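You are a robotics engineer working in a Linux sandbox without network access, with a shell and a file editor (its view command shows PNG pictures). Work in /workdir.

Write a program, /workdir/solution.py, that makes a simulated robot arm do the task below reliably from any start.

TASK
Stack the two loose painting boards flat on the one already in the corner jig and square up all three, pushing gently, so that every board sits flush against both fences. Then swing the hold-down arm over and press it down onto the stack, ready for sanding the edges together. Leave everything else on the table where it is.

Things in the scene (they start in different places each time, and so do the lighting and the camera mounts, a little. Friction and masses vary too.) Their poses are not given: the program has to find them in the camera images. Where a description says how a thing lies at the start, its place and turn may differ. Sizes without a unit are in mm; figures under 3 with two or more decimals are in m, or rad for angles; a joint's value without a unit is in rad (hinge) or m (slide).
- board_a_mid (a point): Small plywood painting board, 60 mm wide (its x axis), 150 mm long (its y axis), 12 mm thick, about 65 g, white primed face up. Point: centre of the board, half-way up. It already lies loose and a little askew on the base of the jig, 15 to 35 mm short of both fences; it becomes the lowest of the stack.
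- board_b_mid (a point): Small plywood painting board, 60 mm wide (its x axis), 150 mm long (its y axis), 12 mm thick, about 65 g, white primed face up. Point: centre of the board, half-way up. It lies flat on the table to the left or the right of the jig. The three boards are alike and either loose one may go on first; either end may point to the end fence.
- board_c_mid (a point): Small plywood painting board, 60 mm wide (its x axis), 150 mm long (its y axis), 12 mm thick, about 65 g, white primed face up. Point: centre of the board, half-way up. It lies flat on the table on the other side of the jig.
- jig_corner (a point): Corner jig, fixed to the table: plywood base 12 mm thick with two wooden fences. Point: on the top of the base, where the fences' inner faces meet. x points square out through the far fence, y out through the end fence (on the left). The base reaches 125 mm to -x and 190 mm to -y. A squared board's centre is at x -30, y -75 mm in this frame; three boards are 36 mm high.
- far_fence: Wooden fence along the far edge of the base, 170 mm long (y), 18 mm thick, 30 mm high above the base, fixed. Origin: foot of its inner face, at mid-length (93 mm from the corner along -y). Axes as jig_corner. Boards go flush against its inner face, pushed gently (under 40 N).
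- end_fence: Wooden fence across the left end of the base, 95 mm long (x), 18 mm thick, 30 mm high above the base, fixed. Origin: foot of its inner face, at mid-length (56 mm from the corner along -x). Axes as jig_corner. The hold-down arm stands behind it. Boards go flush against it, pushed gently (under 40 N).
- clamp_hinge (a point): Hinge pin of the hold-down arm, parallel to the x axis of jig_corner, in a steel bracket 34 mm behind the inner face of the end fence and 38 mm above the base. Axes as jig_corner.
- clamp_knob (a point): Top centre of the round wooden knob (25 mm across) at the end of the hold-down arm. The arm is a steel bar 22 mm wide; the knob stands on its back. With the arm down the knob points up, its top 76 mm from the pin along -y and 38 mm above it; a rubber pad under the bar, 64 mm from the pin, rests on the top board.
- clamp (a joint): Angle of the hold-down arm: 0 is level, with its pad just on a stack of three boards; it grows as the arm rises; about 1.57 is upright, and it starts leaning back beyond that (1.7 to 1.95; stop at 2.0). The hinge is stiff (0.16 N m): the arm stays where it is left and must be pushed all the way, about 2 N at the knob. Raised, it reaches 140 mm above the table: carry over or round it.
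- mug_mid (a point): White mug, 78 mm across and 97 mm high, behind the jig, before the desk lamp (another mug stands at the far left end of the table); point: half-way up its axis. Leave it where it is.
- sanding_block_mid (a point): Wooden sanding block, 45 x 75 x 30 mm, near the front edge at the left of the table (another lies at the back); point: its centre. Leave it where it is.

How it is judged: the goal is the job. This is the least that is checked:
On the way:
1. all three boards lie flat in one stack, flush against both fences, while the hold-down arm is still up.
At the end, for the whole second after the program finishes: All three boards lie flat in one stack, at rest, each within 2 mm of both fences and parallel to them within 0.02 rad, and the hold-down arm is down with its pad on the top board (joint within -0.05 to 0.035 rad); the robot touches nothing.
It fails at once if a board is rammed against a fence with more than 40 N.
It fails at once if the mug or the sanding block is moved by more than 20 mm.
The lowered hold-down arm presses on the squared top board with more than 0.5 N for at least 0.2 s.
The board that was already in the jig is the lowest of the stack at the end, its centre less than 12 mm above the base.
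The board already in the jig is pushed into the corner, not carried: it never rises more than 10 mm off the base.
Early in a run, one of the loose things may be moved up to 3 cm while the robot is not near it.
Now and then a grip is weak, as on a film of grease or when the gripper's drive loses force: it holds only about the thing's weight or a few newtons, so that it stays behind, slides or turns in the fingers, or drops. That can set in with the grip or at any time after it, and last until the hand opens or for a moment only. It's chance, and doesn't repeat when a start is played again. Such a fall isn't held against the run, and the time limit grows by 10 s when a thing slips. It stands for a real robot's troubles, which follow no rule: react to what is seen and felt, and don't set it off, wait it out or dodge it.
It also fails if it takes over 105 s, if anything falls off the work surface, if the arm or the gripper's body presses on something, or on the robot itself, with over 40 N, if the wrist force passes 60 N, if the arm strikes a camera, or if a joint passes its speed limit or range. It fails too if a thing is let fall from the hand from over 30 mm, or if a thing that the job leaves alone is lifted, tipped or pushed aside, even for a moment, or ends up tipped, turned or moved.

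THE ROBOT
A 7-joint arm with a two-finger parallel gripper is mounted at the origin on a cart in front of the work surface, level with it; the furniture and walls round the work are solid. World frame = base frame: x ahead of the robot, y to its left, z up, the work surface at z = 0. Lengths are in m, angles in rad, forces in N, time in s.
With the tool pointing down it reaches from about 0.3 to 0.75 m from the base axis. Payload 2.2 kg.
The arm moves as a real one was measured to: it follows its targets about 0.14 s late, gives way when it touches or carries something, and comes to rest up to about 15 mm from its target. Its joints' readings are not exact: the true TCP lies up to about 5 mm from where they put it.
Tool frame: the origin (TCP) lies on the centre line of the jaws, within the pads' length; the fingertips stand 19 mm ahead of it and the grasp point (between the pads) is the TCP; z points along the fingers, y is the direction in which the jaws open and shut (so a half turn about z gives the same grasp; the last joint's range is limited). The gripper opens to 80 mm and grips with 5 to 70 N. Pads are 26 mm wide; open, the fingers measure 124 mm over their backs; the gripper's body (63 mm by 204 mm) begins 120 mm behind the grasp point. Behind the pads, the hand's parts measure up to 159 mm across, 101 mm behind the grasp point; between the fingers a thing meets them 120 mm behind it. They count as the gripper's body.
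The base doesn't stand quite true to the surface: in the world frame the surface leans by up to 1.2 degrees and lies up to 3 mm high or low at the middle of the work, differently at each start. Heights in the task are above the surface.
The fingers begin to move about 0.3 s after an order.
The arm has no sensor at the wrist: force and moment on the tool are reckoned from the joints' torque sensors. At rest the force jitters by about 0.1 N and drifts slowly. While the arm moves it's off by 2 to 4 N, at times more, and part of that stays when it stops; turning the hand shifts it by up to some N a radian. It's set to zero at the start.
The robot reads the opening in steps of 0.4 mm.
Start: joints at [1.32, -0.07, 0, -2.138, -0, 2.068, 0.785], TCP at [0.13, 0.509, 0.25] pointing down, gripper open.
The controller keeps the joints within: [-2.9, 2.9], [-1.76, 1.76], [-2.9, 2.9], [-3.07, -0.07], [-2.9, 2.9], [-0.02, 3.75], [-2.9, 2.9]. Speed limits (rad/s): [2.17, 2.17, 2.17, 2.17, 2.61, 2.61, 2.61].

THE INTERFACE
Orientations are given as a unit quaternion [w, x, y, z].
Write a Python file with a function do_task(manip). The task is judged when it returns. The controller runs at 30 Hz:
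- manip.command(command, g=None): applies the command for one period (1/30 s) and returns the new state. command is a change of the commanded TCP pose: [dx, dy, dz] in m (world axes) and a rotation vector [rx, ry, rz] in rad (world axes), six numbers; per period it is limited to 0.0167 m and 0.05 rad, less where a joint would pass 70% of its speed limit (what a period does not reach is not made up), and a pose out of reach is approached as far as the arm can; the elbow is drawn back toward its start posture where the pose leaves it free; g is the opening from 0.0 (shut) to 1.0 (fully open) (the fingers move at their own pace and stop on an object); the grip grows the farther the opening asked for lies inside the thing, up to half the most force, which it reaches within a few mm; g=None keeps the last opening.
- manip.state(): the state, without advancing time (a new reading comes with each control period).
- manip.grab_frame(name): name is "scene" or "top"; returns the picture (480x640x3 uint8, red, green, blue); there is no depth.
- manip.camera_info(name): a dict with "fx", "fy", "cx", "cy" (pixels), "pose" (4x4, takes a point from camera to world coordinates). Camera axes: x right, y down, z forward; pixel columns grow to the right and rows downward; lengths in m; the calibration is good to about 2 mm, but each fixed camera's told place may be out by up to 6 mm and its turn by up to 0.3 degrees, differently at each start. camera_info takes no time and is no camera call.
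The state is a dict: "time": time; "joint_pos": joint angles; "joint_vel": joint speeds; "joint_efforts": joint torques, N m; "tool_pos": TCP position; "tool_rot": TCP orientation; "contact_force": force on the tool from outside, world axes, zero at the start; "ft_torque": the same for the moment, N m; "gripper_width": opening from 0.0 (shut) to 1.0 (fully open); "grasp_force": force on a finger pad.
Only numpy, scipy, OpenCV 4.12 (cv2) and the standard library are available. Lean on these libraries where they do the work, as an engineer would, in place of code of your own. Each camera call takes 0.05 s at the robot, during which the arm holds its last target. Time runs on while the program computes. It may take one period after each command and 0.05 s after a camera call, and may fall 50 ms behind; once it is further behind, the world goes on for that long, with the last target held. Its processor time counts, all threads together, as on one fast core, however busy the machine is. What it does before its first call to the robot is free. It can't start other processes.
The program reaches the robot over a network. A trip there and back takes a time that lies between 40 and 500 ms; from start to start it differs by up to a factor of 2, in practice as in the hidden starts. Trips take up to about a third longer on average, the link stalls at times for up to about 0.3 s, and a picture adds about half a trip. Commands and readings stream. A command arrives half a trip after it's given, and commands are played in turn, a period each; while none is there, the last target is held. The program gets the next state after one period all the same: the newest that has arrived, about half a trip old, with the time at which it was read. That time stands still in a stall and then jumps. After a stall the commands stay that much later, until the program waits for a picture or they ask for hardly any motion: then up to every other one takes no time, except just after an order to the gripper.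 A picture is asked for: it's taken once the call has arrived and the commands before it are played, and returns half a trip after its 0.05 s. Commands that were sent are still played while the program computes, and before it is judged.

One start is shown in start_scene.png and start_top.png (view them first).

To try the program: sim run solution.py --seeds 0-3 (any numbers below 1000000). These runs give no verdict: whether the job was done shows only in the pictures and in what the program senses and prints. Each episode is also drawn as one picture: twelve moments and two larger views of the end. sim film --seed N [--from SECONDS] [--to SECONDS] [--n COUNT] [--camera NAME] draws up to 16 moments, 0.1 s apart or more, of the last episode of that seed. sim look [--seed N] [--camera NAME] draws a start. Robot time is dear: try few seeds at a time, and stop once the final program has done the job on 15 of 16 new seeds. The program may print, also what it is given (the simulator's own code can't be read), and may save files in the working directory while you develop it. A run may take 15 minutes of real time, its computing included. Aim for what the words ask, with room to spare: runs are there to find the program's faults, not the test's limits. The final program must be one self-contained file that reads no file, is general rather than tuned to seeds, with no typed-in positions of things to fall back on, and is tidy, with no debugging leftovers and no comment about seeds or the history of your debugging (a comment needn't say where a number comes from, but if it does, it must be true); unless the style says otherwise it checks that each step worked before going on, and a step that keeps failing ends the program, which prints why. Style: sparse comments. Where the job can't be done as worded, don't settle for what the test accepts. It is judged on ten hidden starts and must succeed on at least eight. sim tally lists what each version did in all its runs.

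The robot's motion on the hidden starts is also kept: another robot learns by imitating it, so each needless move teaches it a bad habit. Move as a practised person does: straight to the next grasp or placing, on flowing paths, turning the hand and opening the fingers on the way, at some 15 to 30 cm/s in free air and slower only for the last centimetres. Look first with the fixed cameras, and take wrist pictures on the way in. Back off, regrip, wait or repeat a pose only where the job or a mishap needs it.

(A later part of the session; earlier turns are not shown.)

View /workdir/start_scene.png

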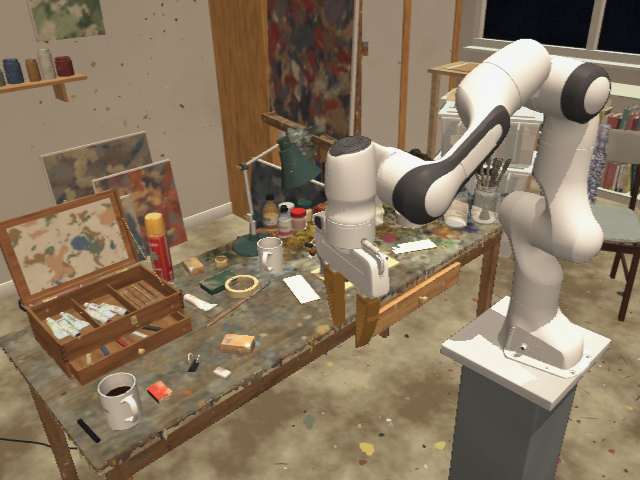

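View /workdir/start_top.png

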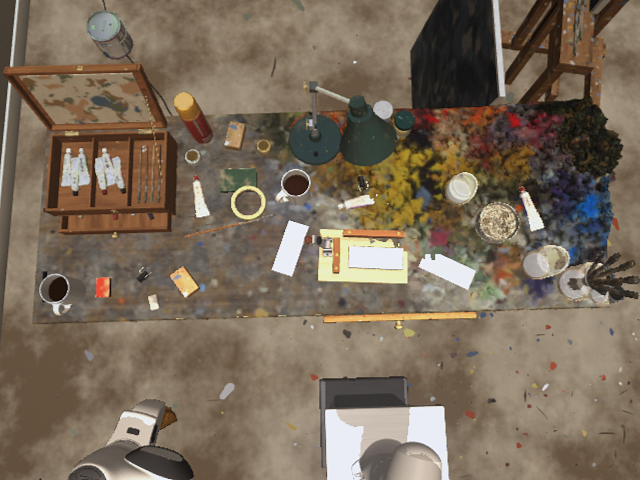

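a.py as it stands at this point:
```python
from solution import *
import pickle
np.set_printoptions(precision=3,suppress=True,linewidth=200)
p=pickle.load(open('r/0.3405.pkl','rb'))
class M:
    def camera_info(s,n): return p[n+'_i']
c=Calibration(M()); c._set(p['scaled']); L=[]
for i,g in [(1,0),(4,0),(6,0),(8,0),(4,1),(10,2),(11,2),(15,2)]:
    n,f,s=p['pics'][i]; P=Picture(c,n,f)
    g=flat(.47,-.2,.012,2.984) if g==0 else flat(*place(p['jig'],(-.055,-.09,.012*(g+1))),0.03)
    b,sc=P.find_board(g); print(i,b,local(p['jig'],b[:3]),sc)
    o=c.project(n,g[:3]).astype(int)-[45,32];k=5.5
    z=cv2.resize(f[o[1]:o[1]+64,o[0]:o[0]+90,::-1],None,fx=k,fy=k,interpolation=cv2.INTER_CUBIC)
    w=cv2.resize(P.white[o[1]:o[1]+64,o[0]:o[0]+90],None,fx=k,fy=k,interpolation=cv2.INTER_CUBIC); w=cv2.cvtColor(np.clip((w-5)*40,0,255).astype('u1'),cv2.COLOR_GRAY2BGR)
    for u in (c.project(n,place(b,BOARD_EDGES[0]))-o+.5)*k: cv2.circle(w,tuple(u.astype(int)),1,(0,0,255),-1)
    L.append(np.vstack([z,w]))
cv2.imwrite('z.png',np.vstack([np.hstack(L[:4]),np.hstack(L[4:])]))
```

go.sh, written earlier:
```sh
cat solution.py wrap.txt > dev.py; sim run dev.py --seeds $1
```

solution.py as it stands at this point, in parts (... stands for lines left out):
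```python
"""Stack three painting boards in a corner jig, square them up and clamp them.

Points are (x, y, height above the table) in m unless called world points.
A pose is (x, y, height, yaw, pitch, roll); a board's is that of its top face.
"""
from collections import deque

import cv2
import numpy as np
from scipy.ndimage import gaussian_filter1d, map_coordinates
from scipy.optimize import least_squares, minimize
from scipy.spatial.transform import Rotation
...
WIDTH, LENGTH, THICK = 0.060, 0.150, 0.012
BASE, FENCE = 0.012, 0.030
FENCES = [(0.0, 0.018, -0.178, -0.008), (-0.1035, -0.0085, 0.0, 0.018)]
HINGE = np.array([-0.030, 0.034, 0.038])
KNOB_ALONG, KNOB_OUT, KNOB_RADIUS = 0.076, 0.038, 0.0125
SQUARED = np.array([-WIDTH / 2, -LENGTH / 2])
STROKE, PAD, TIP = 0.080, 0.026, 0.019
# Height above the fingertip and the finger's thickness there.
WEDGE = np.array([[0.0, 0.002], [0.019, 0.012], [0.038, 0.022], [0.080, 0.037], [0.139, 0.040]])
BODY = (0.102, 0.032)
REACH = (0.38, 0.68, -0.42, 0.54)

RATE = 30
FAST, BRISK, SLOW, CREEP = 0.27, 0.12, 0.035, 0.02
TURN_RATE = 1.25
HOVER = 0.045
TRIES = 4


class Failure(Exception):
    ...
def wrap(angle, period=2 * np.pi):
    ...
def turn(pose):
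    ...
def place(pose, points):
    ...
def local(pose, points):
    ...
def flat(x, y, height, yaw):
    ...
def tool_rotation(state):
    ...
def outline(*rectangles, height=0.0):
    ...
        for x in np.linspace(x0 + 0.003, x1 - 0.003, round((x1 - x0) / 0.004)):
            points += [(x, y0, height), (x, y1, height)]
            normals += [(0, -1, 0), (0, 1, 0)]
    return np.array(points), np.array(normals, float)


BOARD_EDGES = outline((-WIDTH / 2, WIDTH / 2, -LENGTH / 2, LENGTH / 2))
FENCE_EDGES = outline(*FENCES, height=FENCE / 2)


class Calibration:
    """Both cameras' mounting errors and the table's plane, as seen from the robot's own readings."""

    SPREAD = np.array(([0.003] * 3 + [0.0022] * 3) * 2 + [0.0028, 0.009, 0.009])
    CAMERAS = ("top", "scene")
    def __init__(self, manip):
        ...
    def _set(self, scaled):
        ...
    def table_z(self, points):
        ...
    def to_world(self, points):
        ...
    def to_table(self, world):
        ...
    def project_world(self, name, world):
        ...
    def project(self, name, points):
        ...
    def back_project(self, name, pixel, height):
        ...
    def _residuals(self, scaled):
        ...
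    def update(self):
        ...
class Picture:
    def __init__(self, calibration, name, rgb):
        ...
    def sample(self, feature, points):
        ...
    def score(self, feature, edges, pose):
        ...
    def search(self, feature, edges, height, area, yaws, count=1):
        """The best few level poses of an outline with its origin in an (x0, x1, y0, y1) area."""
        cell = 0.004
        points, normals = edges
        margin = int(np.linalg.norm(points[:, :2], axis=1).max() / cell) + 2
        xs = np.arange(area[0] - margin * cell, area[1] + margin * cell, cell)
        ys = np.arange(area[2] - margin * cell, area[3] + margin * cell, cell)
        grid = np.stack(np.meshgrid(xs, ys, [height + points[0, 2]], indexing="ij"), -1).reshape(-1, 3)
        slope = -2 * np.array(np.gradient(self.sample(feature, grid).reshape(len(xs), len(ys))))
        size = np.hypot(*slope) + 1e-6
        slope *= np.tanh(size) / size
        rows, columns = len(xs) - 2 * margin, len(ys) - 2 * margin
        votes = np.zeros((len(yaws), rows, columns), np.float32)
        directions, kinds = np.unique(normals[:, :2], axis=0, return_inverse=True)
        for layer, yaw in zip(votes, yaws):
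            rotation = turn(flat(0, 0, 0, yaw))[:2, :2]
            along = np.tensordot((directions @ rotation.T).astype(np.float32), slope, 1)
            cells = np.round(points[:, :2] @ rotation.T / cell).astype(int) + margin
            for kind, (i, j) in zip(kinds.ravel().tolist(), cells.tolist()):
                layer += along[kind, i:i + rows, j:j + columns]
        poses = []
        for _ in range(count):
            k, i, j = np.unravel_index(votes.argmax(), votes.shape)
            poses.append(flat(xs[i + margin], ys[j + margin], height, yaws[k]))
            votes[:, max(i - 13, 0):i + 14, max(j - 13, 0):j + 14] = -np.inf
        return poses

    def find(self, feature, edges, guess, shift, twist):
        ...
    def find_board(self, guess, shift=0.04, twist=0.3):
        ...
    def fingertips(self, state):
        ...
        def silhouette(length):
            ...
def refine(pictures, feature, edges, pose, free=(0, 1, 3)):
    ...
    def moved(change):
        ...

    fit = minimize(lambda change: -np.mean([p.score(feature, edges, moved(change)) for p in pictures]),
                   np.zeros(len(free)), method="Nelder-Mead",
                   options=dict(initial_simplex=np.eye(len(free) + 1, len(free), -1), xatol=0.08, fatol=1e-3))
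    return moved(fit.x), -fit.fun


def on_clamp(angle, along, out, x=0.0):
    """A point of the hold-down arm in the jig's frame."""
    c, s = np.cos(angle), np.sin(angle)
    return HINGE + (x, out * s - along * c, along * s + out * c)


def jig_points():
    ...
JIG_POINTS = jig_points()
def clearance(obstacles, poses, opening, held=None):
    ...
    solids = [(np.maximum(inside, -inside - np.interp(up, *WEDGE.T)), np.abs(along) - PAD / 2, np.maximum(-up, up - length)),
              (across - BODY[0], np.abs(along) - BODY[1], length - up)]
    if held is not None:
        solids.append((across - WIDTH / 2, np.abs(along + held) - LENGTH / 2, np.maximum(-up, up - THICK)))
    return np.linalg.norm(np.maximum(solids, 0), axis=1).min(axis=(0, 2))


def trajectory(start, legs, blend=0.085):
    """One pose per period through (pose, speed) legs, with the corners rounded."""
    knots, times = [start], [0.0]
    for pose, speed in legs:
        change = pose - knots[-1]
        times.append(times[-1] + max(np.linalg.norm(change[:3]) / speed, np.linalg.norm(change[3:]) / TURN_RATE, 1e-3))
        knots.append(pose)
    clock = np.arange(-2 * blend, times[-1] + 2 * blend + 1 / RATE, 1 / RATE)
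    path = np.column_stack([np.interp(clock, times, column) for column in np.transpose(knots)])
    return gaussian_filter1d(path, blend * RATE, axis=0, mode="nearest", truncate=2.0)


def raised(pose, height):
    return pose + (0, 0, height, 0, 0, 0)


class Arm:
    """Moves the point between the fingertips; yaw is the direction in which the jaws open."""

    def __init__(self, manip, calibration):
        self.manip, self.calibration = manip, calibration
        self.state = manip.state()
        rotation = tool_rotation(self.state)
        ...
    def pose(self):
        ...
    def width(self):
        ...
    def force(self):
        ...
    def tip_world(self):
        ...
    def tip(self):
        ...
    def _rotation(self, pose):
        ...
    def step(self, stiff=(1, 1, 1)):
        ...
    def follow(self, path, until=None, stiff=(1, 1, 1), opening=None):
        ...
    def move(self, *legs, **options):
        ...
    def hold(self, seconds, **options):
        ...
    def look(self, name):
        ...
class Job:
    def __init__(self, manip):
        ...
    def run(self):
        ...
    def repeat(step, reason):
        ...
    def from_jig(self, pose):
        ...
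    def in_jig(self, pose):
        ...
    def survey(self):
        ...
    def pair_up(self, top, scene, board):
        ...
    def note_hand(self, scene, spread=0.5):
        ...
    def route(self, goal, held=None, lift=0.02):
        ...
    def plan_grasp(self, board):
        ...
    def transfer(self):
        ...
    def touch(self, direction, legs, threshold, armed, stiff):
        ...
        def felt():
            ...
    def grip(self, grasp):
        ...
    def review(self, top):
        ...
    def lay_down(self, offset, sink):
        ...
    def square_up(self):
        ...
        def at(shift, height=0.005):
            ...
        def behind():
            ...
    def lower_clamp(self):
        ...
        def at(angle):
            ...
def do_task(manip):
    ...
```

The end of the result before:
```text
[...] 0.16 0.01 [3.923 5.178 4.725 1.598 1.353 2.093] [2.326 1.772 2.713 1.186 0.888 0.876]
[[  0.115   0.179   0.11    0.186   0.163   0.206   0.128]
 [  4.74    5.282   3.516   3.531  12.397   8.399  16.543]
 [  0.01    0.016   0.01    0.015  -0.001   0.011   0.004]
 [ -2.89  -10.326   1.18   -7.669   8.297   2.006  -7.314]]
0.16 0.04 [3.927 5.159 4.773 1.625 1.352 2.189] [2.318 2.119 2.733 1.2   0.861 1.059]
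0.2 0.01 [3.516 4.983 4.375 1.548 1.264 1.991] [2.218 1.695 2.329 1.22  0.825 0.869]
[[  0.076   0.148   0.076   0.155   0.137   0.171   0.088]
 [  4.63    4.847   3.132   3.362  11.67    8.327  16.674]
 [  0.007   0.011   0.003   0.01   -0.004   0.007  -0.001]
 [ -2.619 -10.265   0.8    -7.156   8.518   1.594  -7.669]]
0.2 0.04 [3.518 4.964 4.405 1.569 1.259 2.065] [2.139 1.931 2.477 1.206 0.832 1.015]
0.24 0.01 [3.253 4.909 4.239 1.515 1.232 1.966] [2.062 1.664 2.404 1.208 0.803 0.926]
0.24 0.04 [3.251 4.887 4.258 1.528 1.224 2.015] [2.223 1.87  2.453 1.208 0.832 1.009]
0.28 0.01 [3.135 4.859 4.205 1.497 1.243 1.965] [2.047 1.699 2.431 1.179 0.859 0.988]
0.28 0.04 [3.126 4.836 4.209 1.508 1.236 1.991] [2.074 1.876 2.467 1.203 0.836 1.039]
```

```bash
cd /workdir; cat > prof.py <<'E'
from solution import *
import pickle,sys
np.set_printoptions(precision=3,suppress=True,linewidth=200)
p=pickle.load(open(f'r/{sys.argv[1]}.pkl','rb'))
class M:
    def camera_info(s,n): return p[n+'_i']
c=Calibration(M()); c._set(p['scaled']); J=p['jig']
img=np.zeros((900,1600,3),'u1')+255
for row,i in enumerate((0,-2)):
  f=p['pics'][i][1].astype('f4')
  for col,(ax,S,O) in enumerate(((0,np.arange(-.07,.03,.000125),np.arange(-.14,-.06,.002)),(1,np.arange(-.07,.03,.000125),np.r_[np.arange(-.056,-.046,.001)]))):
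    G=np.zeros((len(S),len(O),3));G[...,ax]=S[:,None];G[...,1-ax]=O;G[...,2]=.03
    u=c.project('top',place(J,G.reshape(-1,3)))
    for x in range(-70,30,2): cv2.line(img,(col*800+(x+70)*8,row*450),(col*800+(x+70)*8,row*450+440),(0,0,0) if x in(-60,0,18) else (225,)*3)
    for ch in range(3):
        v=map_coordinates(f[...,ch],u.T[::-1],order=1).reshape(len(S),-1).mean(1)
        cv2.polylines(img,[np.c_[np.arange(len(S))+col*800,row*450+440-v*1.6].astype('i4')],False,[(0,0,255),(0,160,0),(255,0,0)][ch])
cv2.imwrite('z.png',img)
E
python3 prof.py 0.3405
```

View /workdir/z.png

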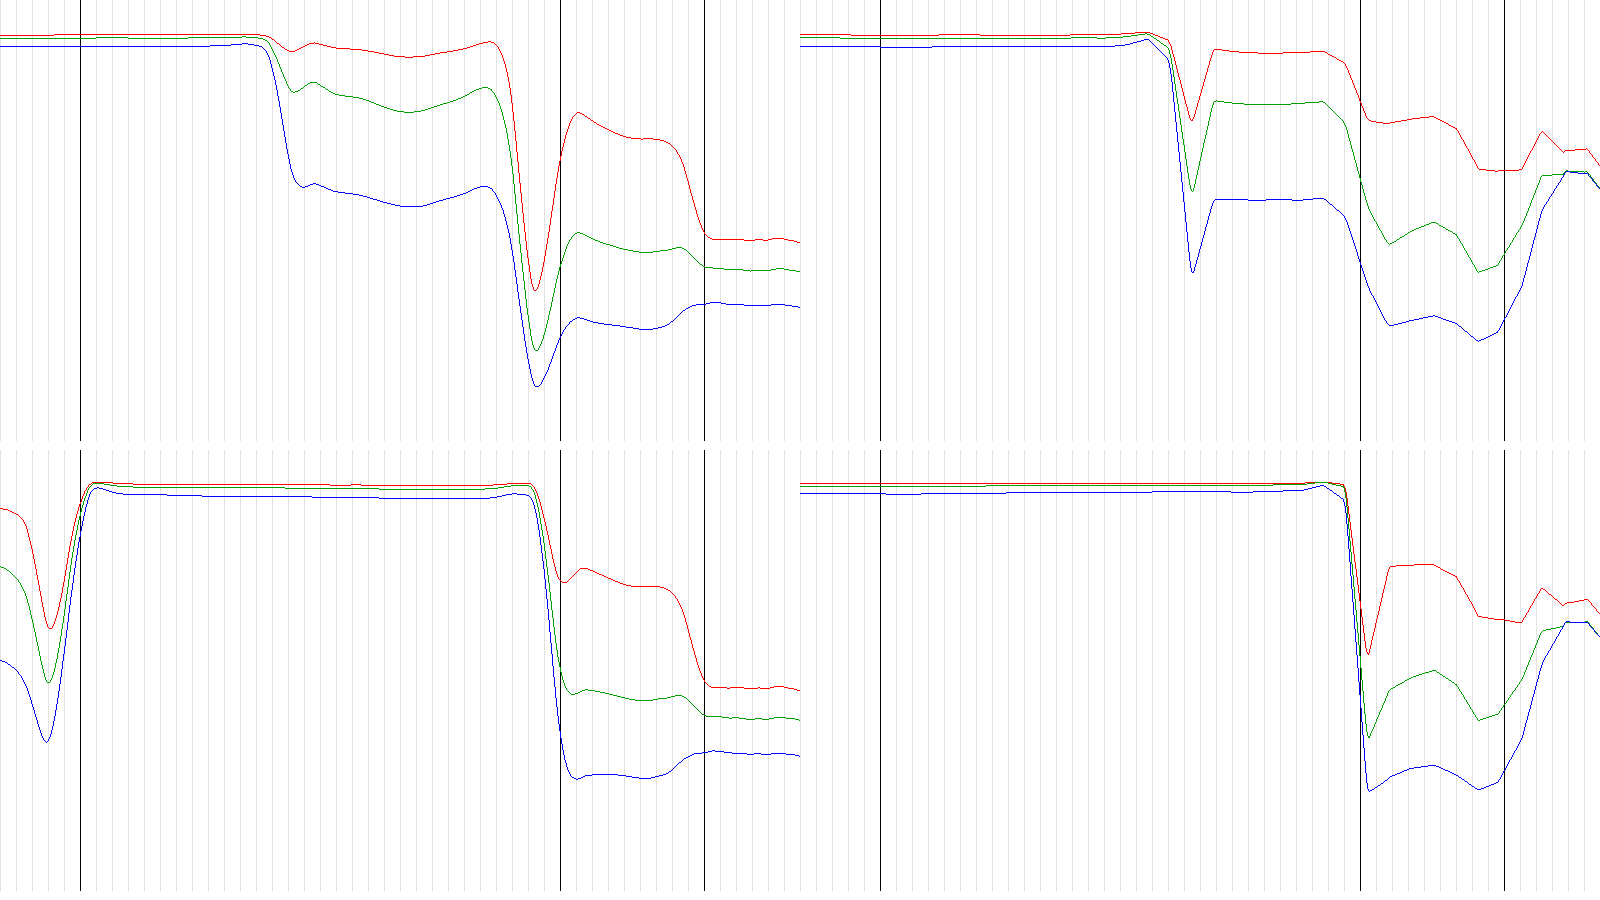

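```bash
cd /workdir; python3 - <<'E'
s=open('solution.py').read()
s=s.replace('''FENCE_EDGES = outline(*FENCES, height=FENCE / 2)
''','''FENCE_EDGES = outline(*FENCES)
# Seen from the robot's side, a fence's outline runs along its near foot and its far top edge.
FENCE_EDGES[0][:, 2] = FENCE / 2 * (1 + FENCE_EDGES[1][:, 0])
''')
s=s.replace("[height + points[0, 2]]","[height + points[:, 2].mean()]")
s=s.replace('''
RATE = 30
''','''
# The arm's links (a, d, alpha), and how far (rad) and how much longer (s) each joint trails its target.
LINKS = [(0, 0.333, 0), (0, 0, -np.pi / 2), (0, 0.316, np.pi / 2), (0.0825, 0, np.pi / 2),
         (-0.0825, 0.384, -np.pi / 2), (0, 0, np.pi / 2), (0.088, 0, np.pi / 2)]
JOINT_DRAG = np.array([0.0042, 0.0045, 0.003, 0.003, 0.010, 0.0075, 0.014])
JOINT_LAG = np.array([0.0, 0.06, 0.0, 0.065, 0.05, 0.08, 0.01])

RATE = 30
''')
s=s.replace("FAST, BRISK, SLOW, CREEP = 0.27, 0.12, 0.035, 0.02","FAST, BRISK, STEADY, SLOW = 0.27, 0.13, 0.06, 0.032")
s=s[:s.index("class Arm:")]+'''def jacobian(joints, point):
    frame, frames = np.eye(4), []
    for (a, d, alpha), angle in zip(LINKS, joints):
        ca, sa, c, s = np.cos(alpha), np.sin(alpha), np.cos(angle), np.sin(angle)
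        frame = frame @ [[c, -s, 0, a], [s * ca, c * ca, -sa, -d * sa], [s * sa, c * sa, ca, d * ca], [0, 0, 0, 1]]
        frames.append(frame[:3])
    axes, origins = np.array(frames)[:, :, 2], np.array(frames)[:, :, 3]
    return np.hstack([np.cross(axes, point - origins), axes]).T


class Arm:
    """Moves the point between the fingertips; yaw is the direction in which the jaws open.

    `trimmed` says along which of x, y, z and the three turns a lasting error is worked off.
    """

    FREE, LANDING, PRESSING = np.ones(6), np.array([1, 1, 0, 1, 1, 1]), np.zeros(6)

    def __init__(self, manip, calibration):
        self.manip, self.calibration = manip, calibration
        self.state = manip.state()
        rotation = tool_rotation(self.state)
        self.sent = np.array(self.state["tool_pos"]), rotation
        jaw = rotation.apply([0, 1, 0])
        self.target = flat(*self.tip_world(), np.arctan2(jaw[1], jaw[0]))
        self.recent = deque([self.target], maxlen=15)
        self.trim, self.lead = np.zeros(6), np.zeros(6)
        self.opening = STROKE

    @property
    def pose(self):
        return np.r_[self.calibration.to_table(self.target[:3]), self.target[3:]]

    @property
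    def width(self):
        return self.state["gripper_width"] * STROKE

    @property
    def force(self):
        return np.array(self.state["contact_force"])

    def tip_world(self):
        return self.state["tool_pos"] + tool_rotation(self.state).apply([0, 0, TIP])

    def tip(self):
        return self.calibration.to_table(self.tip_world())

    def _rotation(self, pose):
        slope = self.calibration.plane[1:]
        lean = Rotation.from_rotvec([slope[1], -slope[0], 0])
        return lean * Rotation.from_matrix(turn(pose) @ [[0, 1, 0], [1, 0, 0], [0, 0, -1]])

    def _step(self, target, trimmed):
        change = (target - self.target) * RATE
        self.target = target
        self.recent.append(target)
        wanted = self._rotation(target)

        matrix = jacobian(self.state["joint_pos"], self.tip_world())
        speeds = np.linalg.pinv(matrix) @ np.r_[change[:3], 0, 0, change[3]]
        self.lead += 0.5 * (matrix @ (JOINT_LAG * speeds + JOINT_DRAG * np.tanh(speeds / 0.012)) - self.lead)

        offset = self.trim + self.lead
        rotation = Rotation.from_rotvec(offset[3:]) * wanted
        position = target[:3] + offset[:3] - rotation.apply([0, 0, TIP])
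        command = np.r_[position - self.sent[0], (rotation * self.sent[1].inv()).as_rotvec()]
        command /= max(1, np.linalg.norm(command[:3]) / 0.014, np.linalg.norm(command[3:]) / 0.048)
        self.sent = self.sent[0] + command[:3], Rotation.from_rotvec(command[3:]) * self.sent[1]
        before = self.state["time"]
        self.state = self.manip.command(command, self.opening / STROKE)
        if self.state["time"] > before:
            self._trim(wanted, trimmed)

    def _trim(self, wanted, trimmed):
        """Integrates the error that no recent target explains, the more the slower the motion."""
        error = np.r_[self.target[:3] - self.tip_world(), (wanted * tool_rotation(self.state).inv()).as_rotvec()]
        lag = self.target - np.array(self.recent)
        lag[:, 3:] = lag[:, 3:4] * (0, 0, 1)
        error -= np.clip(error, lag.min(axis=0), lag.max(axis=0))
        gain = 0.08 / (1 + np.sum((lag[0, :4] / (0.035, 0.035, 0.035, 0.2)) ** 2))
        limit = np.repeat([0.015, 0.05], 3)
        self.trim = np.clip(self.trim + gain * trimmed * np.clip(error, -limit / 2, limit / 2), -limit, limit)

    def follow(self, path, until=None, trimmed=FREE, opening=None):
        """Returns whether `until` ended the motion. A new opening is ordered once under way."""
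        for count, pose in enumerate(path):
            if opening is not None and count == min(12, len(path) - 1):
                self.opening = opening
            self._step(np.r_[self.calibration.to_world(pose[:3]), pose[3:]], trimmed)
            if until and until():
                return True
        return False

    def move(self, *legs, blend=BLEND, **options):
        return self.follow(trajectory(self.pose, legs, blend), **options)

    def hold(self, seconds, **options):
        return self.follow([self.pose] * round(seconds * RATE), **options)

    def feel(self, direction, threshold, armed=lambda: True, free=None):
        """A test for a force against the direction, measured from the readings before it is armed."""
        readings = deque([self.force if free is None else free], maxlen=8)

        def felt():
            if not armed():
                readings.append(self.force)
                return False
            return (np.mean(readings, axis=0) - self.force) @ direction > threshold

        return felt

    def look(self, name):
        rgb = self.manip.grab_frame(name)
        self.state = self.manip.state()
        return Picture(self.calibration, name, rgb)


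class Job:
    """Each step returns None, or a few words on what went wrong."""

    def __init__(self, manip):
        self.calibration = Calibration(manip)
        self.arm = Arm(manip, self.calibration)
        self.overview = None
        self.jig = None
        self.loose = []
        self.stack = []  # poses in the jig's frame, lowest first
        self.mislaid = False
        self.squared = False
        self.felt = np.zeros(3)  # where the corner was felt, in the jig's frame
        self.swung = False

    def run(self):
        self.survey()
        troubles = Counter()
        while True:
            if self.mislaid:
                step = self.find_mislaid
            elif self.loose:
                step = self.transfer
            else:
                step = self.lower_clamp if self.squared else self.square_up
            trouble = step()
            if trouble:
                print(trouble)
                troubles[trouble] += 1
                if troubles[trouble] >= TRIES:
                    raise Failure(f"{trouble}, {TRIES} times")
            elif step == self.lower_clamp:
                return

    def from_jig(self, pose):
        return np.r_[place(self.jig, pose[:3]), pose[3] + self.jig[3], pose[4:]]

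    def in_jig(self, pose):
        return flat(*local(self.jig, pose[:3]), wrap(pose[3] - self.jig[3], np.pi))

    def survey(self):
        top, scene = self.arm.look("top"), self.arm.look("scene")
        self.overview = top
        guess = top.search("orange", FENCE_EDGES, BASE, REACH, np.arange(-0.48, 0.5, 0.06))[0]
        self.jig, score = refine([top], "orange", FENCE_EDGES, guess)
        if score < 0.55:
            raise Failure("the jig was not found")
        first, score = top.find_board(self.from_jig(flat(*(SQUARED - 0.025), THICK, 0)))
        if score < 0.5:
            raise Failure("the board in the jig was not found")
        self.stack = [self.in_jig(first)]
        found = [refine([top], "white", BOARD_EDGES, guess)
                 for guess in top.search("white", BOARD_EDGES, THICK, REACH, ALL_YAWS, 4)]
        for side in (1, -1):
            beside = [(pose, score) for pose, score in found if side * (pose[1] - first[1]) > 0.1]
            board, score = max(beside, key=lambda item: item[1], default=(None, 0))
            if score < 0.6:
                raise Failure("a loose board was not found")
            self.loose.append(board)
            self.pair_up(top, scene, board)
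        self.recalibrate(scene, spread=1.5)

    def pair_up(self, top, scene, board):
        """Ties the cameras together by a board that both see."""
        seen, score = scene.find_board(board, 0.028, 0.0)
        if score > 0.68:
            project = self.calibration.project
            self.calibration.pairs.append((project("top", board[:3]), project("scene", seen[:3]), board[2]))

    def recalibrate(self, scene=None, spread=0.5):
        """Takes in the fingertips, if a picture shows them, and moves the known poses along."""
        calibration, poses = self.calibration, [self.jig] + self.loose
        sighting = scene and scene.fingertips(self.arm.state)
        if sighting:
            calibration.hands.append((*sighting, spread))
        pixels = [calibration.project("top", pose[:3]) for pose in poses]
        calibration.update()
        for pose, pixel in zip(poses, pixels):
            pose[:3] = calibration.back_project("top", pixel, pose[2])

    def confirm_stack(self, scene):
        """Checks that the board laid last lies where it was put."""
        board, score = scene.find_board(self.from_jig(self.stack[-1]), 0.012, 0.12)
        print("stack", self.stack[-1].round(4), self.in_jig(board).round(4), score)
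        if score < 0.5:
            self.stack.pop()
            self.mislaid = True
            return None
        return self.in_jig(board)

    def route(self, goal, held=None, lift=0.02, approach=0.02):
        """Legs of the shortest of a family of arches that clears the jig, ending above the goal."""
        arm, obstacles = self.arm, place(self.jig, JIG_POINTS)
        start = arm.pose
        first, last = raised(start, lift), raised(goal, approach)
        opening = WIDTH if held is not None else max(arm.opening, 0.02)
        ends = clearance(obstacles, np.array([start, goal]), opening, held)
        lowest = 0.072 if np.linalg.norm((goal - start)[:2]) > 0.08 else 0.0
        arches = []
        for height in (lowest, 0.11, 0.145, 0.17):
            for leave in (0.4, 0.2, 0.0, -0.1):
                for arrive in (0.75, 0.9, 1.0):
                    arch = [first + share * (last - first) for share in (leave, arrive)]
                    arch[0][3:] = first[3:] + max(leave, 0) * (last - first)[3:]
                    arches.append([first] + [raised(pose, max(height - pose[2], 0)) for pose in arch] + [last])
        arches.sort(key=lambda arch: np.linalg.norm(np.diff(arch, axis=0)[:, :3], axis=1).sum())
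        best = -np.inf, None
        for arch in arches:
            legs = list(zip(arch, (BRISK, FAST, FAST, FAST)))
            path = trajectory(start, legs + [(goal, BRISK)])[::3]
            away = np.linalg.norm(path[:, None, :3] - [start[:3], goal[:3]], axis=2)
            needed = np.minimum(0.016, (0.7 * ends + 0.15 * away).min(axis=1))
            spare = (clearance(obstacles, path, opening, held) - needed).min()
            if spare > best[0]:
                best = spare, legs
            if spare >= 0:
                break
        return best[1]

    def plan_grasp(self, board, near_yaw):
        """The fingertip pose across a board, as near its middle as the jig allows, and that offset."""
        yaw = near_yaw + wrap(board[3] - near_yaw, np.pi)
        if yaw > np.arctan2(board[1], board[0]) + 1.8:  # the last joint's range
            yaw -= np.pi
        frame = np.r_[board[:3], yaw, board[4:] * np.cos(yaw - board[3])]
        offsets = np.arange(-11, 12) * 0.005
        poses = np.array([np.r_[place(frame, (0, offset, -THICK)), frame[3:]] for offset in offsets])
        gaps = clearance(place(self.jig, JIG_POINTS), poses, STROKE)
        choice = np.argmax(np.minimum(gaps, 0.012) - 0.06 * np.abs(offsets))
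        return poses[choice], offsets[choice]

    def transfer(self):
        """Takes the next loose board to the stack."""
        arm = self.arm
        on_table = self.loose[0][2] == THICK
        grasp, _ = self.plan_grasp(self.loose[0], self.jig[3])
        hover = backed(grasp, HOVER)
        arm.move(*self.route(hover, lift=0.03 if arm.pose[2] < HOVER else 0.0, approach=0.012),
                 (hover, STEADY), opening=STROKE)
        scene = arm.look("scene")
        self.recalibrate(scene)
        if on_table:
            board, score = scene.find_board(self.loose[0], 0.045)
            print("hover", (board - self.loose[0]).round(4), score)
            if score < 0.42:
                self.loose.pop(0)
                self.mislaid = True
                return "the board is not where it was"
            self.loose[0] = board
        if len(self.stack) > 1 and len(self.loose) + len(self.stack) == 3 and on_table:
            if self.confirm_stack(scene) is None:
                return "a board does not lie on the stack"
        grasp, offset = self.plan_grasp(self.loose[0], hover[3])
        sink = self.grip(grasp, on_table)
        if sink is None:
            arm.opening = STROKE
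            arm.hold(1.0, until=lambda: arm.width > WIDTH, trimmed=arm.PRESSING)
            return "the board was not gripped"
        return self.lay_down(offset, sink)

    def grip(self, grasp, on_table):
        """Feels for the table, then closes. Returns how far the board reaches below the fingertips."""
        arm = self.arm
        level = backed(grasp, 0.003)
        bottom = backed(grasp, -0.025) if on_table else level
        landed = arm.feel((0, 0, -1), 3.5, armed=lambda: arm.tip()[2] < grasp[2] + 0.024)
        touched = arm.move((backed(grasp, 0.032), BRISK), (backed(grasp, 0.008), STEADY), (bottom, SLOW),
                           until=landed, trimmed=arm.LANDING)
        floor = arm.tip_world()
        print("touch", touched, (arm.tip() - grasp[:3]).round(4))
        if touched:
            level[2] = arm.tip()[2] + 0.002
        arm.opening = 0.0
        arm.move((level, BRISK), blend=0.04, trimmed=arm.PRESSING)
        if len(self.stack) == 1 and on_table:
            board, score = arm.look("top").find_board(self.from_jig(self.stack[0]))
            print("first", self.stack[0].round(4), self.in_jig(board).round(4), score)
            if score > 0.6:
                self.stack[0] = self.in_jig(board)
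        arm.hold(1.2, until=lambda: arm.width < WIDTH - 0.001, trimmed=arm.PRESSING)
        arm.hold(0.1, trimmed=arm.PRESSING)
        print("grip", round(arm.width, 4), arm.state["grasp_force"], (arm.tip_world() - floor).round(4))
        if not EMPTY < arm.width < WIDTH + 0.004:
            return None
        if not (touched and on_table):
            return max(arm.tip()[2] - grasp[2], 0.0)
        self.calibration.touches.append(floor)
        self.recalibrate()
        return max(arm.tip()[2], 0.0)

    def lay_down(self, offset, sink):
        """Lays the held board on the stack, leaving room for a finger at the far fence."""
        arm = self.arm
        spot = raised(self.stack[-1], THICK)
        spot[0] = min(spot[0], SQUARED[0] - 0.023 + offset * np.sin(spot[3]))
        spot[1] = min(spot[1], SQUARED[1] - 0.014)
        board, origin = self.from_jig(spot), arm.tip()
        goal = np.r_[place(board, (0, offset, sink - THICK)), board[3:]]
        legs = self.route(goal, held=offset) + [(raised(goal, 0.008), STEADY), (raised(goal, -0.003), SLOW)]
        if arm.move(*legs, until=lambda: arm.width < EMPTY, trimmed=arm.LANDING):
            arm.opening = STROKE
            if np.linalg.norm((arm.tip() - origin)[:2]) > 0.04 or self.loose[0][2] != THICK:
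                self.loose.pop(0)
                self.mislaid = True
            return "the board slipped out of the fingers"
        print("down", (arm.tip() - goal[:3]).round(4), round(arm.width, 4), arm.state["grasp_force"])
        arm.opening = WIDTH + 0.011
        arm.hold(1.5, until=lambda: arm.width > WIDTH + 0.001, trimmed=arm.PRESSING)
        print("laid", (arm.tip() - goal[:3]).round(4), arm.force.round(1), offset, round(sink, 4))
        self.stack.append(spot)
        self.loose.pop(0)

    def find_mislaid(self):
        """Draws the hand out of view and finds a board that has gone astray, however it is tilted."""
        arm = self.arm
        heading = np.arctan2(arm.pose[1], arm.pose[0])
        lookout = flat(0.33 * np.cos(heading), 0.33 * np.sin(heading), 0.22, heading - 1.2)
        arm.move(*self.route(lookout, lift=0.03, approach=0.0), opening=STROKE)
        top, scene = arm.look("top"), arm.look("scene")
        known = [self.from_jig(pose) for pose in self.stack] + self.loose
        board, best = None, 0.5
        for guess in top.search("white", BOARD_EDGES, 2 * THICK, REACH + np.array([-1, 1, -1, 1]) * 0.04, ALL_YAWS, 4):
            pose, score = locate(top, scene, guess)
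            print("candidate", pose.round(3), score)
            if score > best and all(np.linalg.norm(pose[:3] - other[:3]) > 0.008 or other is not known[len(self.stack) - 1]
                                    for other in known) \\
                    and all(np.linalg.norm(pose[:2] - other[:2]) > 0.04 for other in self.loose):
                board, best = pose, score
        if board is None:
            return "a board cannot be found"
        self.mislaid = False
        level = np.abs(board[4:]).max() < 0.08
        spot, above = self.in_jig(board), raised(self.stack[-1], THICK)
        if level and np.all(np.abs(spot - above)[:4] < (0.018, 0.025, 0.006, 0.25)):
            self.stack.append(flat(*spot[:2], above[2], spot[3]))
        elif level and board[2] < THICK + 0.005:
            self.loose.insert(0, flat(*board[:2], THICK, board[3]))
        else:
            self.loose.insert(0, board)

    def square_up(self):
        """With one open finger at the stack's end and one at its side, pushes it into the corner."""
        arm = self.arm
        jaw = np.array([WIDTH / 2, -np.sqrt(STROKE ** 2 - WIDTH ** 2 / 4)]) / STROKE
        home = np.array([-WIDTH / 2, -LENGTH]) - jaw * STROKE / 2 + np.array([jaw[1], -jaw[0]]) * PAD / 2

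        def at(shift, height=0.005):
            # The tips lead a little, as the wrist gives way under the push.
            return self.from_jig(np.r_[home + shift, height, np.arctan2(jaw[1], jaw[0]), 0.01, 0.02])

        def behind(boards):
            return np.min([pose[:2] - SQUARED - 0.015 * abs(pose[3]) for pose in boards], axis=0) - 0.013

        def reached():
            return local(self.jig, arm.tip())[:2] - home

        hover = at(behind(self.stack), 3 * THICK + 0.018)
        arm.move(*self.route(hover, lift=max(hover[2] - arm.pose[2], 0.0), approach=0.0), opening=STROKE)
        scene = arm.look("scene")
        self.recalibrate(scene)
        seen = self.confirm_stack(scene)
        if seen is None:
            return "a board does not lie on the stack"
        start = behind(self.stack + [seen])
        if arm.move((at(start, 0.018), BRISK), (at(start), STEADY), until=arm.feel((0, 0, -1), 6)):
            self.stack[0][:2] -= 0.012
            return "a finger came down on the stack"

        x_axis, y_axis, _ = turn(self.jig).T
        free = arm.force
        tell = lambda n: print(n, (local(self.jig, arm.tip()) - (*home, 0)).round(4), (local(self.jig, arm.pose[:3]) - (*home, 0)).round(4),
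                               ((free - arm.force) @ turn(self.jig)).round(1),
                               np.degrees((tool_rotation(arm.state) * arm._rotation(flat(*arm.target[:4])).inv()).as_rotvec() @ turn(self.jig)).round(2))
        pressing = dict(trimmed=arm.PRESSING, blend=0.05)
        tell("start")
        arm.move((at((-0.005, -0.009)), STEADY), (at((0.035, -0.009)), SLOW), **pressing,
                 until=arm.feel(x_axis, 5.5, free=free))
        tell("x")
        x = reached()[0]
        arm.move((at((x + 0.010, 0.0)), STEADY), (at((x + 0.010, 0.04)), SLOW), **pressing,
                 until=arm.feel(y_axis, 9, free=free))
        tell("y")
        y = reached()[1]
        arm.move((at((x + 0.018, y + 0.016)), SLOW), **pressing)
        arm.hold(0.25, trimmed=arm.PRESSING)
        tell("both")
        corner, pressure = reached(), (free - arm.force) @ turn(self.jig)
        arm.move((at(corner - 0.012), BRISK), blend=0.04, trimmed=arm.PRESSING)
        self.stack = [flat(*(SQUARED + np.minimum(corner, 0)), THICK * level, 0) for level in (1, 2, 3)]
        if np.abs(corner).max() > 0.010 or pressure[:2].min() < 2:
            return "the stack was not felt to reach the corner"
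        self.felt[:2] = corner
        self.squared = True

    def lower_clamp(self):
        """Rolls the knob over with the nearly shut fingers, then presses it down."""
        arm = self.arm

        def at(angle):
            # The fingers' leading corner follows the knob's top: below it at first, beyond it at last.
            lower = np.interp(angle, (0.9, 1.57, 2.1), (0, 0.008, 0.004))
            beyond = np.interp(angle, (0, 0.6), (0.011, 0))
            corner = on_clamp(angle, KNOB_ALONG, KNOB_OUT) + 0.7 * self.felt
            return self.from_jig(flat(*(corner + (0, PAD / 2 - beyond, -lower)), 0))

        start = at(2.0) + np.r_[0.014 * turn(self.jig)[:, 1], 0, 0, 0]
        arm.move(*self.route(start, lift=0.04), (start, BRISK), opening=0.012)
        if not self.swung:
            board, score = arm.look("top").find_board(self.from_jig(flat(*SQUARED, 3 * THICK, 0)), 0.02, 0.12)
            spot = self.in_jig(board)
            print("check", score, (spot[:2] - SQUARED).round(4), spot[3])
            if score > 0.7 and np.any(np.abs(spot - flat(*SQUARED, spot[2], 0))[:4] > (0.0025, 0.0025, 1, 0.02)):
                self.stack[-1], self.squared = spot, False
                return "the stack is not seen flush with the fences"
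        self.swung = True
        down = at(0)
        legs = [(at(angle), 0.1) for angle in np.linspace(1.9, 0.1, 13)] + [(raised(down, -0.03), SLOW)]
        pressed = arm.move(*legs, trimmed=arm.PRESSING, until=arm.feel((0, 0, -1), 7))
        arm.hold(0.3, trimmed=arm.PRESSING)
        short = arm.tip()[2] - down[2]
        print("clamp", pressed, (local(self.jig, arm.tip()) - local(self.jig, down[:3])).round(4), arm.force)
        arm.move((raised(down, 0.06), BRISK), trimmed=arm.PRESSING)
        if not pressed or abs(short) > 0.007:
            return "the hold-down arm was not felt to rest on the stack"


def do_task(manip):
    try:
        Job(manip).run()
    except Failure as failure:
        print("Stopped:", failure)
'''
s=s.replace("import deque","import Counter, deque").replace("blend=0.085","blend=BLEND")
s=s.replace("TRIES = 4\n","EMPTY = WIDTH - 0.009  # an opening that no held board leaves\nBLEND = 0.085\nTRIES = 4\nALL_YAWS = np.arange(0, np.pi, 0.09)\n")
s=s.replace('''def jacobian''','''def backed(pose, distance):
    return np.r_[place(pose, (0, 0, distance)), pose[3:]]


def jacobian''')
s=s.replace('''def on_clamp''','''def locate(top, scene, guess):
    """A board's full pose from both pictures, starting from a level guess in the top one."""
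    guess, _ = refine([top], "white", BOARD_EDGES, guess)
    pixel = top.calibration.project("top", guess[:3])
    starts = [np.r_[top.calibration.back_project("top", pixel, height), guess[3], pitch, roll]
              for height in np.arange(THICK, 0.07, 0.005) for pitch in (-0.4, -0.2, 0, 0.2, 0.4)
              for roll in (-0.3, -0.15, 0, 0.15, 0.3)]
    start = max(starts, key=lambda pose: scene.score("white", BOARD_EDGES, pose))
    return refine([top, scene], "white", BOARD_EDGES, start, free=range(6))


def on_clamp''')
open('solution.py','w').write(s)
E
sh go.sh 3-5
```

```text
seed 3: ran (36.63 s, 0.1 s of it while the program computed)
  peaks (forces smoothed over 0.04 s; joint_speed as a share of its limit): {'wrist_N': 15.34, 'joint_speed': 0.41}
  printed:
    4.4 touch False [-0.0037 -0.0008  0.0011]
    5.2 grip 0.0571 35.00672668218613 [0.0031 0.0017 0.0009]
    8.3 down [ 0.0007  0.0003 -0.0017] 0.0571 34.989430010318756
    8.9 laid [ 0.0009  0.0009 -0.0018] [-0.5 -0.9 -1.6] 0.0 0.002
    11.9 touch True [-0.0016 -0.0001  0.0099]
    12.8 grip 0.0464 3.602283988147974 [0.0008 0.0011 0.001 ]
    13.8 the board was not gripped
    16.1 touch False [-0.0026  0.0011  0.0028]
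    16.9 grip 0.0575 34.91227448335849 [ 0.0005  0.0003 -0.0009]
    18.8 down [-0.0004 -0.0021 -0.0004] 0.0559 35.98825616296381
    19.4 laid [-0.0004 -0.0022 -0.0005] [-0.8  0.7  1.4] 0.0 0.0019
    21.2 stack [-0.0606 -0.0987  0.036  -0.0099  0.      0.    ] [-0.0604 -0.0946  0.036  -0.0069  0.      0.    ] 0.7145079374313354
    22.1 start [-0.047  -0.0355  0.0128] [-0.0438 -0.0369  0.005 ] [0. 0. 0.] [ 0.98 -1.13 -0.24]
    23.9 x [ 0.0001 -0.008   0.0103] [ 0.0239 -0.009   0.005 ] [ 6.4  0.1 -4.5] [ 1.75 -0.18  0.34]
    25.1 y [ 0.0003 -0.0008  0.0096] [0.0101 0.0243 0.005 ] [ 7.5  9.1 -7.9] [1.2  0.47 0.25]
    26.0 both [0.0002 0.0001 0.0095] [0.0181 0.0152 0.005 ] [ 7.2  7.2 -7.9] [0.94 0.52 0.1 ]
    28.8 check 0.9195004105567932 [ 0.0011 -0.001 ] 0.003549282089826633
    31.9 clamp True [-0.0005  0.0022 -0.0032] [-2.13382571 -1.14515852  8.51643192]
    32.9 END
    35.2 FINAL 0.61 0.86 [-1.1 -0.9] 0.0023
    35.2 key 0.3405
seed 4: ran (40.57 s, 0.38 s of it while the program computed)
  peaks (forces smoothed over 0.04 s; joint_speed as a share of its limit): {'wrist_N': 18.56, 'joint_speed': 0.48}
  printed:
    4.3 touch False [-0.0026 -0.0003  0.0044]
    5.3 grip 0.0575 36.2147746514529 [-0.0003 -0.003  -0.0018]
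    8.4 down [0.0008 0.0019 0.0005] 0.0571 35.51008801514399
    9.2 laid [0.0009 0.0027 0.0003] [ 1.4 -0.2  1.7] 0.0 0.0026
    12.7 touch False [-0.0035 -0.0018  0.0059]
    13.5 grip 0.0571 35.25570975053576 [ 0.0021  0.0073 -0.0015]
    14.2 the board slipped out of the fingers
    16.1 candidate [ 0.532  0.045  0.037  2.967 -0.01   0.001] 0.9242835640907288
    16.1 candidate [ 0.491 -0.1    0.013  1.499 -0.007  0.06 ] 0.7189297080039978
    16.1 candidate [ 0.703 -0.262  0.034  2.549  0.681  0.119] 0.3900279998779297
    16.1 candidate [ 0.718  0.485  0.012  1.671  0.082 -0.068] 0.4497915804386139
    18.1 hover [ 0.0057 -0.001   0.      0.0425  0.      0.    ] 0.44734957814216614
    18.1 stack [-0.053  -0.0996  0.024  -0.0092  0.      0.    ] [-0.0523 -0.0995  0.024  -0.0019  0.      0.    ] 0.9529634118080139
    19.2 touch True [-0.0042  0.0002  0.0035]
    20.1 grip 0.0559 34.998055547475815 [ 0.003  -0.0006  0.0022]
    22.5 down [-0.0027 -0.001   0.0002] 0.0559 35.005610436201096
    23.1 laid [-0.0017 -0.0023  0.0001] [1.3 1.4 1.1] -0.01 0.0026
    24.9 stack [-0.053  -0.0996  0.036  -0.0092  0.      0.    ] [-0.0578 -0.097   0.036   0.002   0.      0.    ] 0.7108051180839539
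    25.8 start [-0.0437 -0.039   0.0105] [-0.0408 -0.0378  0.005 ] [0. 0. 0.] [ 0.99 -1.05  1.24]
    27.6 x [ 0.0009 -0.0083  0.0089] [ 0.026 -0.009  0.005] [ 5.8 -1.  -2.2] [1.01 0.04 0.31]
    28.6 y [0.005  0.0004 0.0082] [0.0109 0.0173 0.005 ] [ 1.2 11.2 -1.3] [0.93 0.27 0.14]
    29.4 both [0.0053 0.0002 0.0082] [0.0189 0.0164 0.005 ] [ 3.8  8.6 -1.3] [ 0.71  0.2  -0.08]
    32.0 check 0.9751441478729248 [-0.0005  0.0003] -0.0023342950238824933
    35.5 clamp True [ 0.0037  0.0051 -0.0043] [-0.69109272  0.42164746 11.37025726]
    36.5 END
    39.2 FINAL 0.61 0.92 [-2.4  0.2] 0.005
    39.2 key 0.3854
seed 5: ran (28.43 s, 0.15 s of it while the program computed)
  peaks (forces smoothed over 0.04 s; joint_speed as a share of its limit): {'wrist_N': 13.07, 'joint_speed': 0.55}
  printed:
    Traceback (most recent call last):
      File "/workdir/dev.py", line 786, in do_task
        try: j.run()
             ~~~~~^^
      File "/workdir/dev.py", line 469, in run
        raise Failure(f"{trouble}, {TRIES} times")
    program.Failure: the board was not gripped, 4 times
    3.8 touch True [-0.0007 -0.0006  0.0037]
    4.7 grip 0.0571 35.206432770355605 [0.0014 0.0004 0.0005]
    7.6 down [-0.0036  0.0011 -0.0023] 0.0571 35.01705759350443
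    8.2 laid [-0.0034  0.0015 -0.0025] [-1.4 -1.2  1. ] 0.0 0.0042
    10.9 touch True [-0.0004 -0.0007  0.0124]
    11.7 grip 0.0472 0.2702943957410753 [0.0014 0.0023 0.0009]
    12.7 the board was not gripped
    14.7 touch True [-0.0018  0.0007  0.012 ]
    15.5 grip 0.0428 0.5065953475423157 [0.0001 0.0001 0.0011]
    16.5 the board was not gripped
    18.5 touch True [-0.0014 -0.0001  0.0124]
    19.3 grip 0.0464 0.16411161428550258 [-0.      0.0002  0.0008]
    20.3 the board was not gripped
    22.3 touch True [-0.0017  0.0005  0.0117]
    23.1 grip 0.0472 0.1110037273610942 [-0.0002  0.0001  0.0016]
    24.1 the board was not gripped
    Traceback (most recent call last):
      File "/workdir/dev.py", line 786, in do_task
        try: j.run()
             ~~~~~^^
      File "/workdir/dev.py", line 469, in run
        raise Failure(f"{trouble}, {TRIES} times")
    program.Failure: the board was not gripped, 4 times
    
    24.1 END
    27.0 FINAL 0.93 0.83 [-36.4 -23.3] -0.0384
    27.0 key 0.3441
seed 3 drawn, picture: /workdir/pics/film_17_3.png
seed 4 drawn, picture: /workdir/pics/film_17_4.png
seed 5 drawn, picture: /workdir/pics/film_17_5.png
3 run
```

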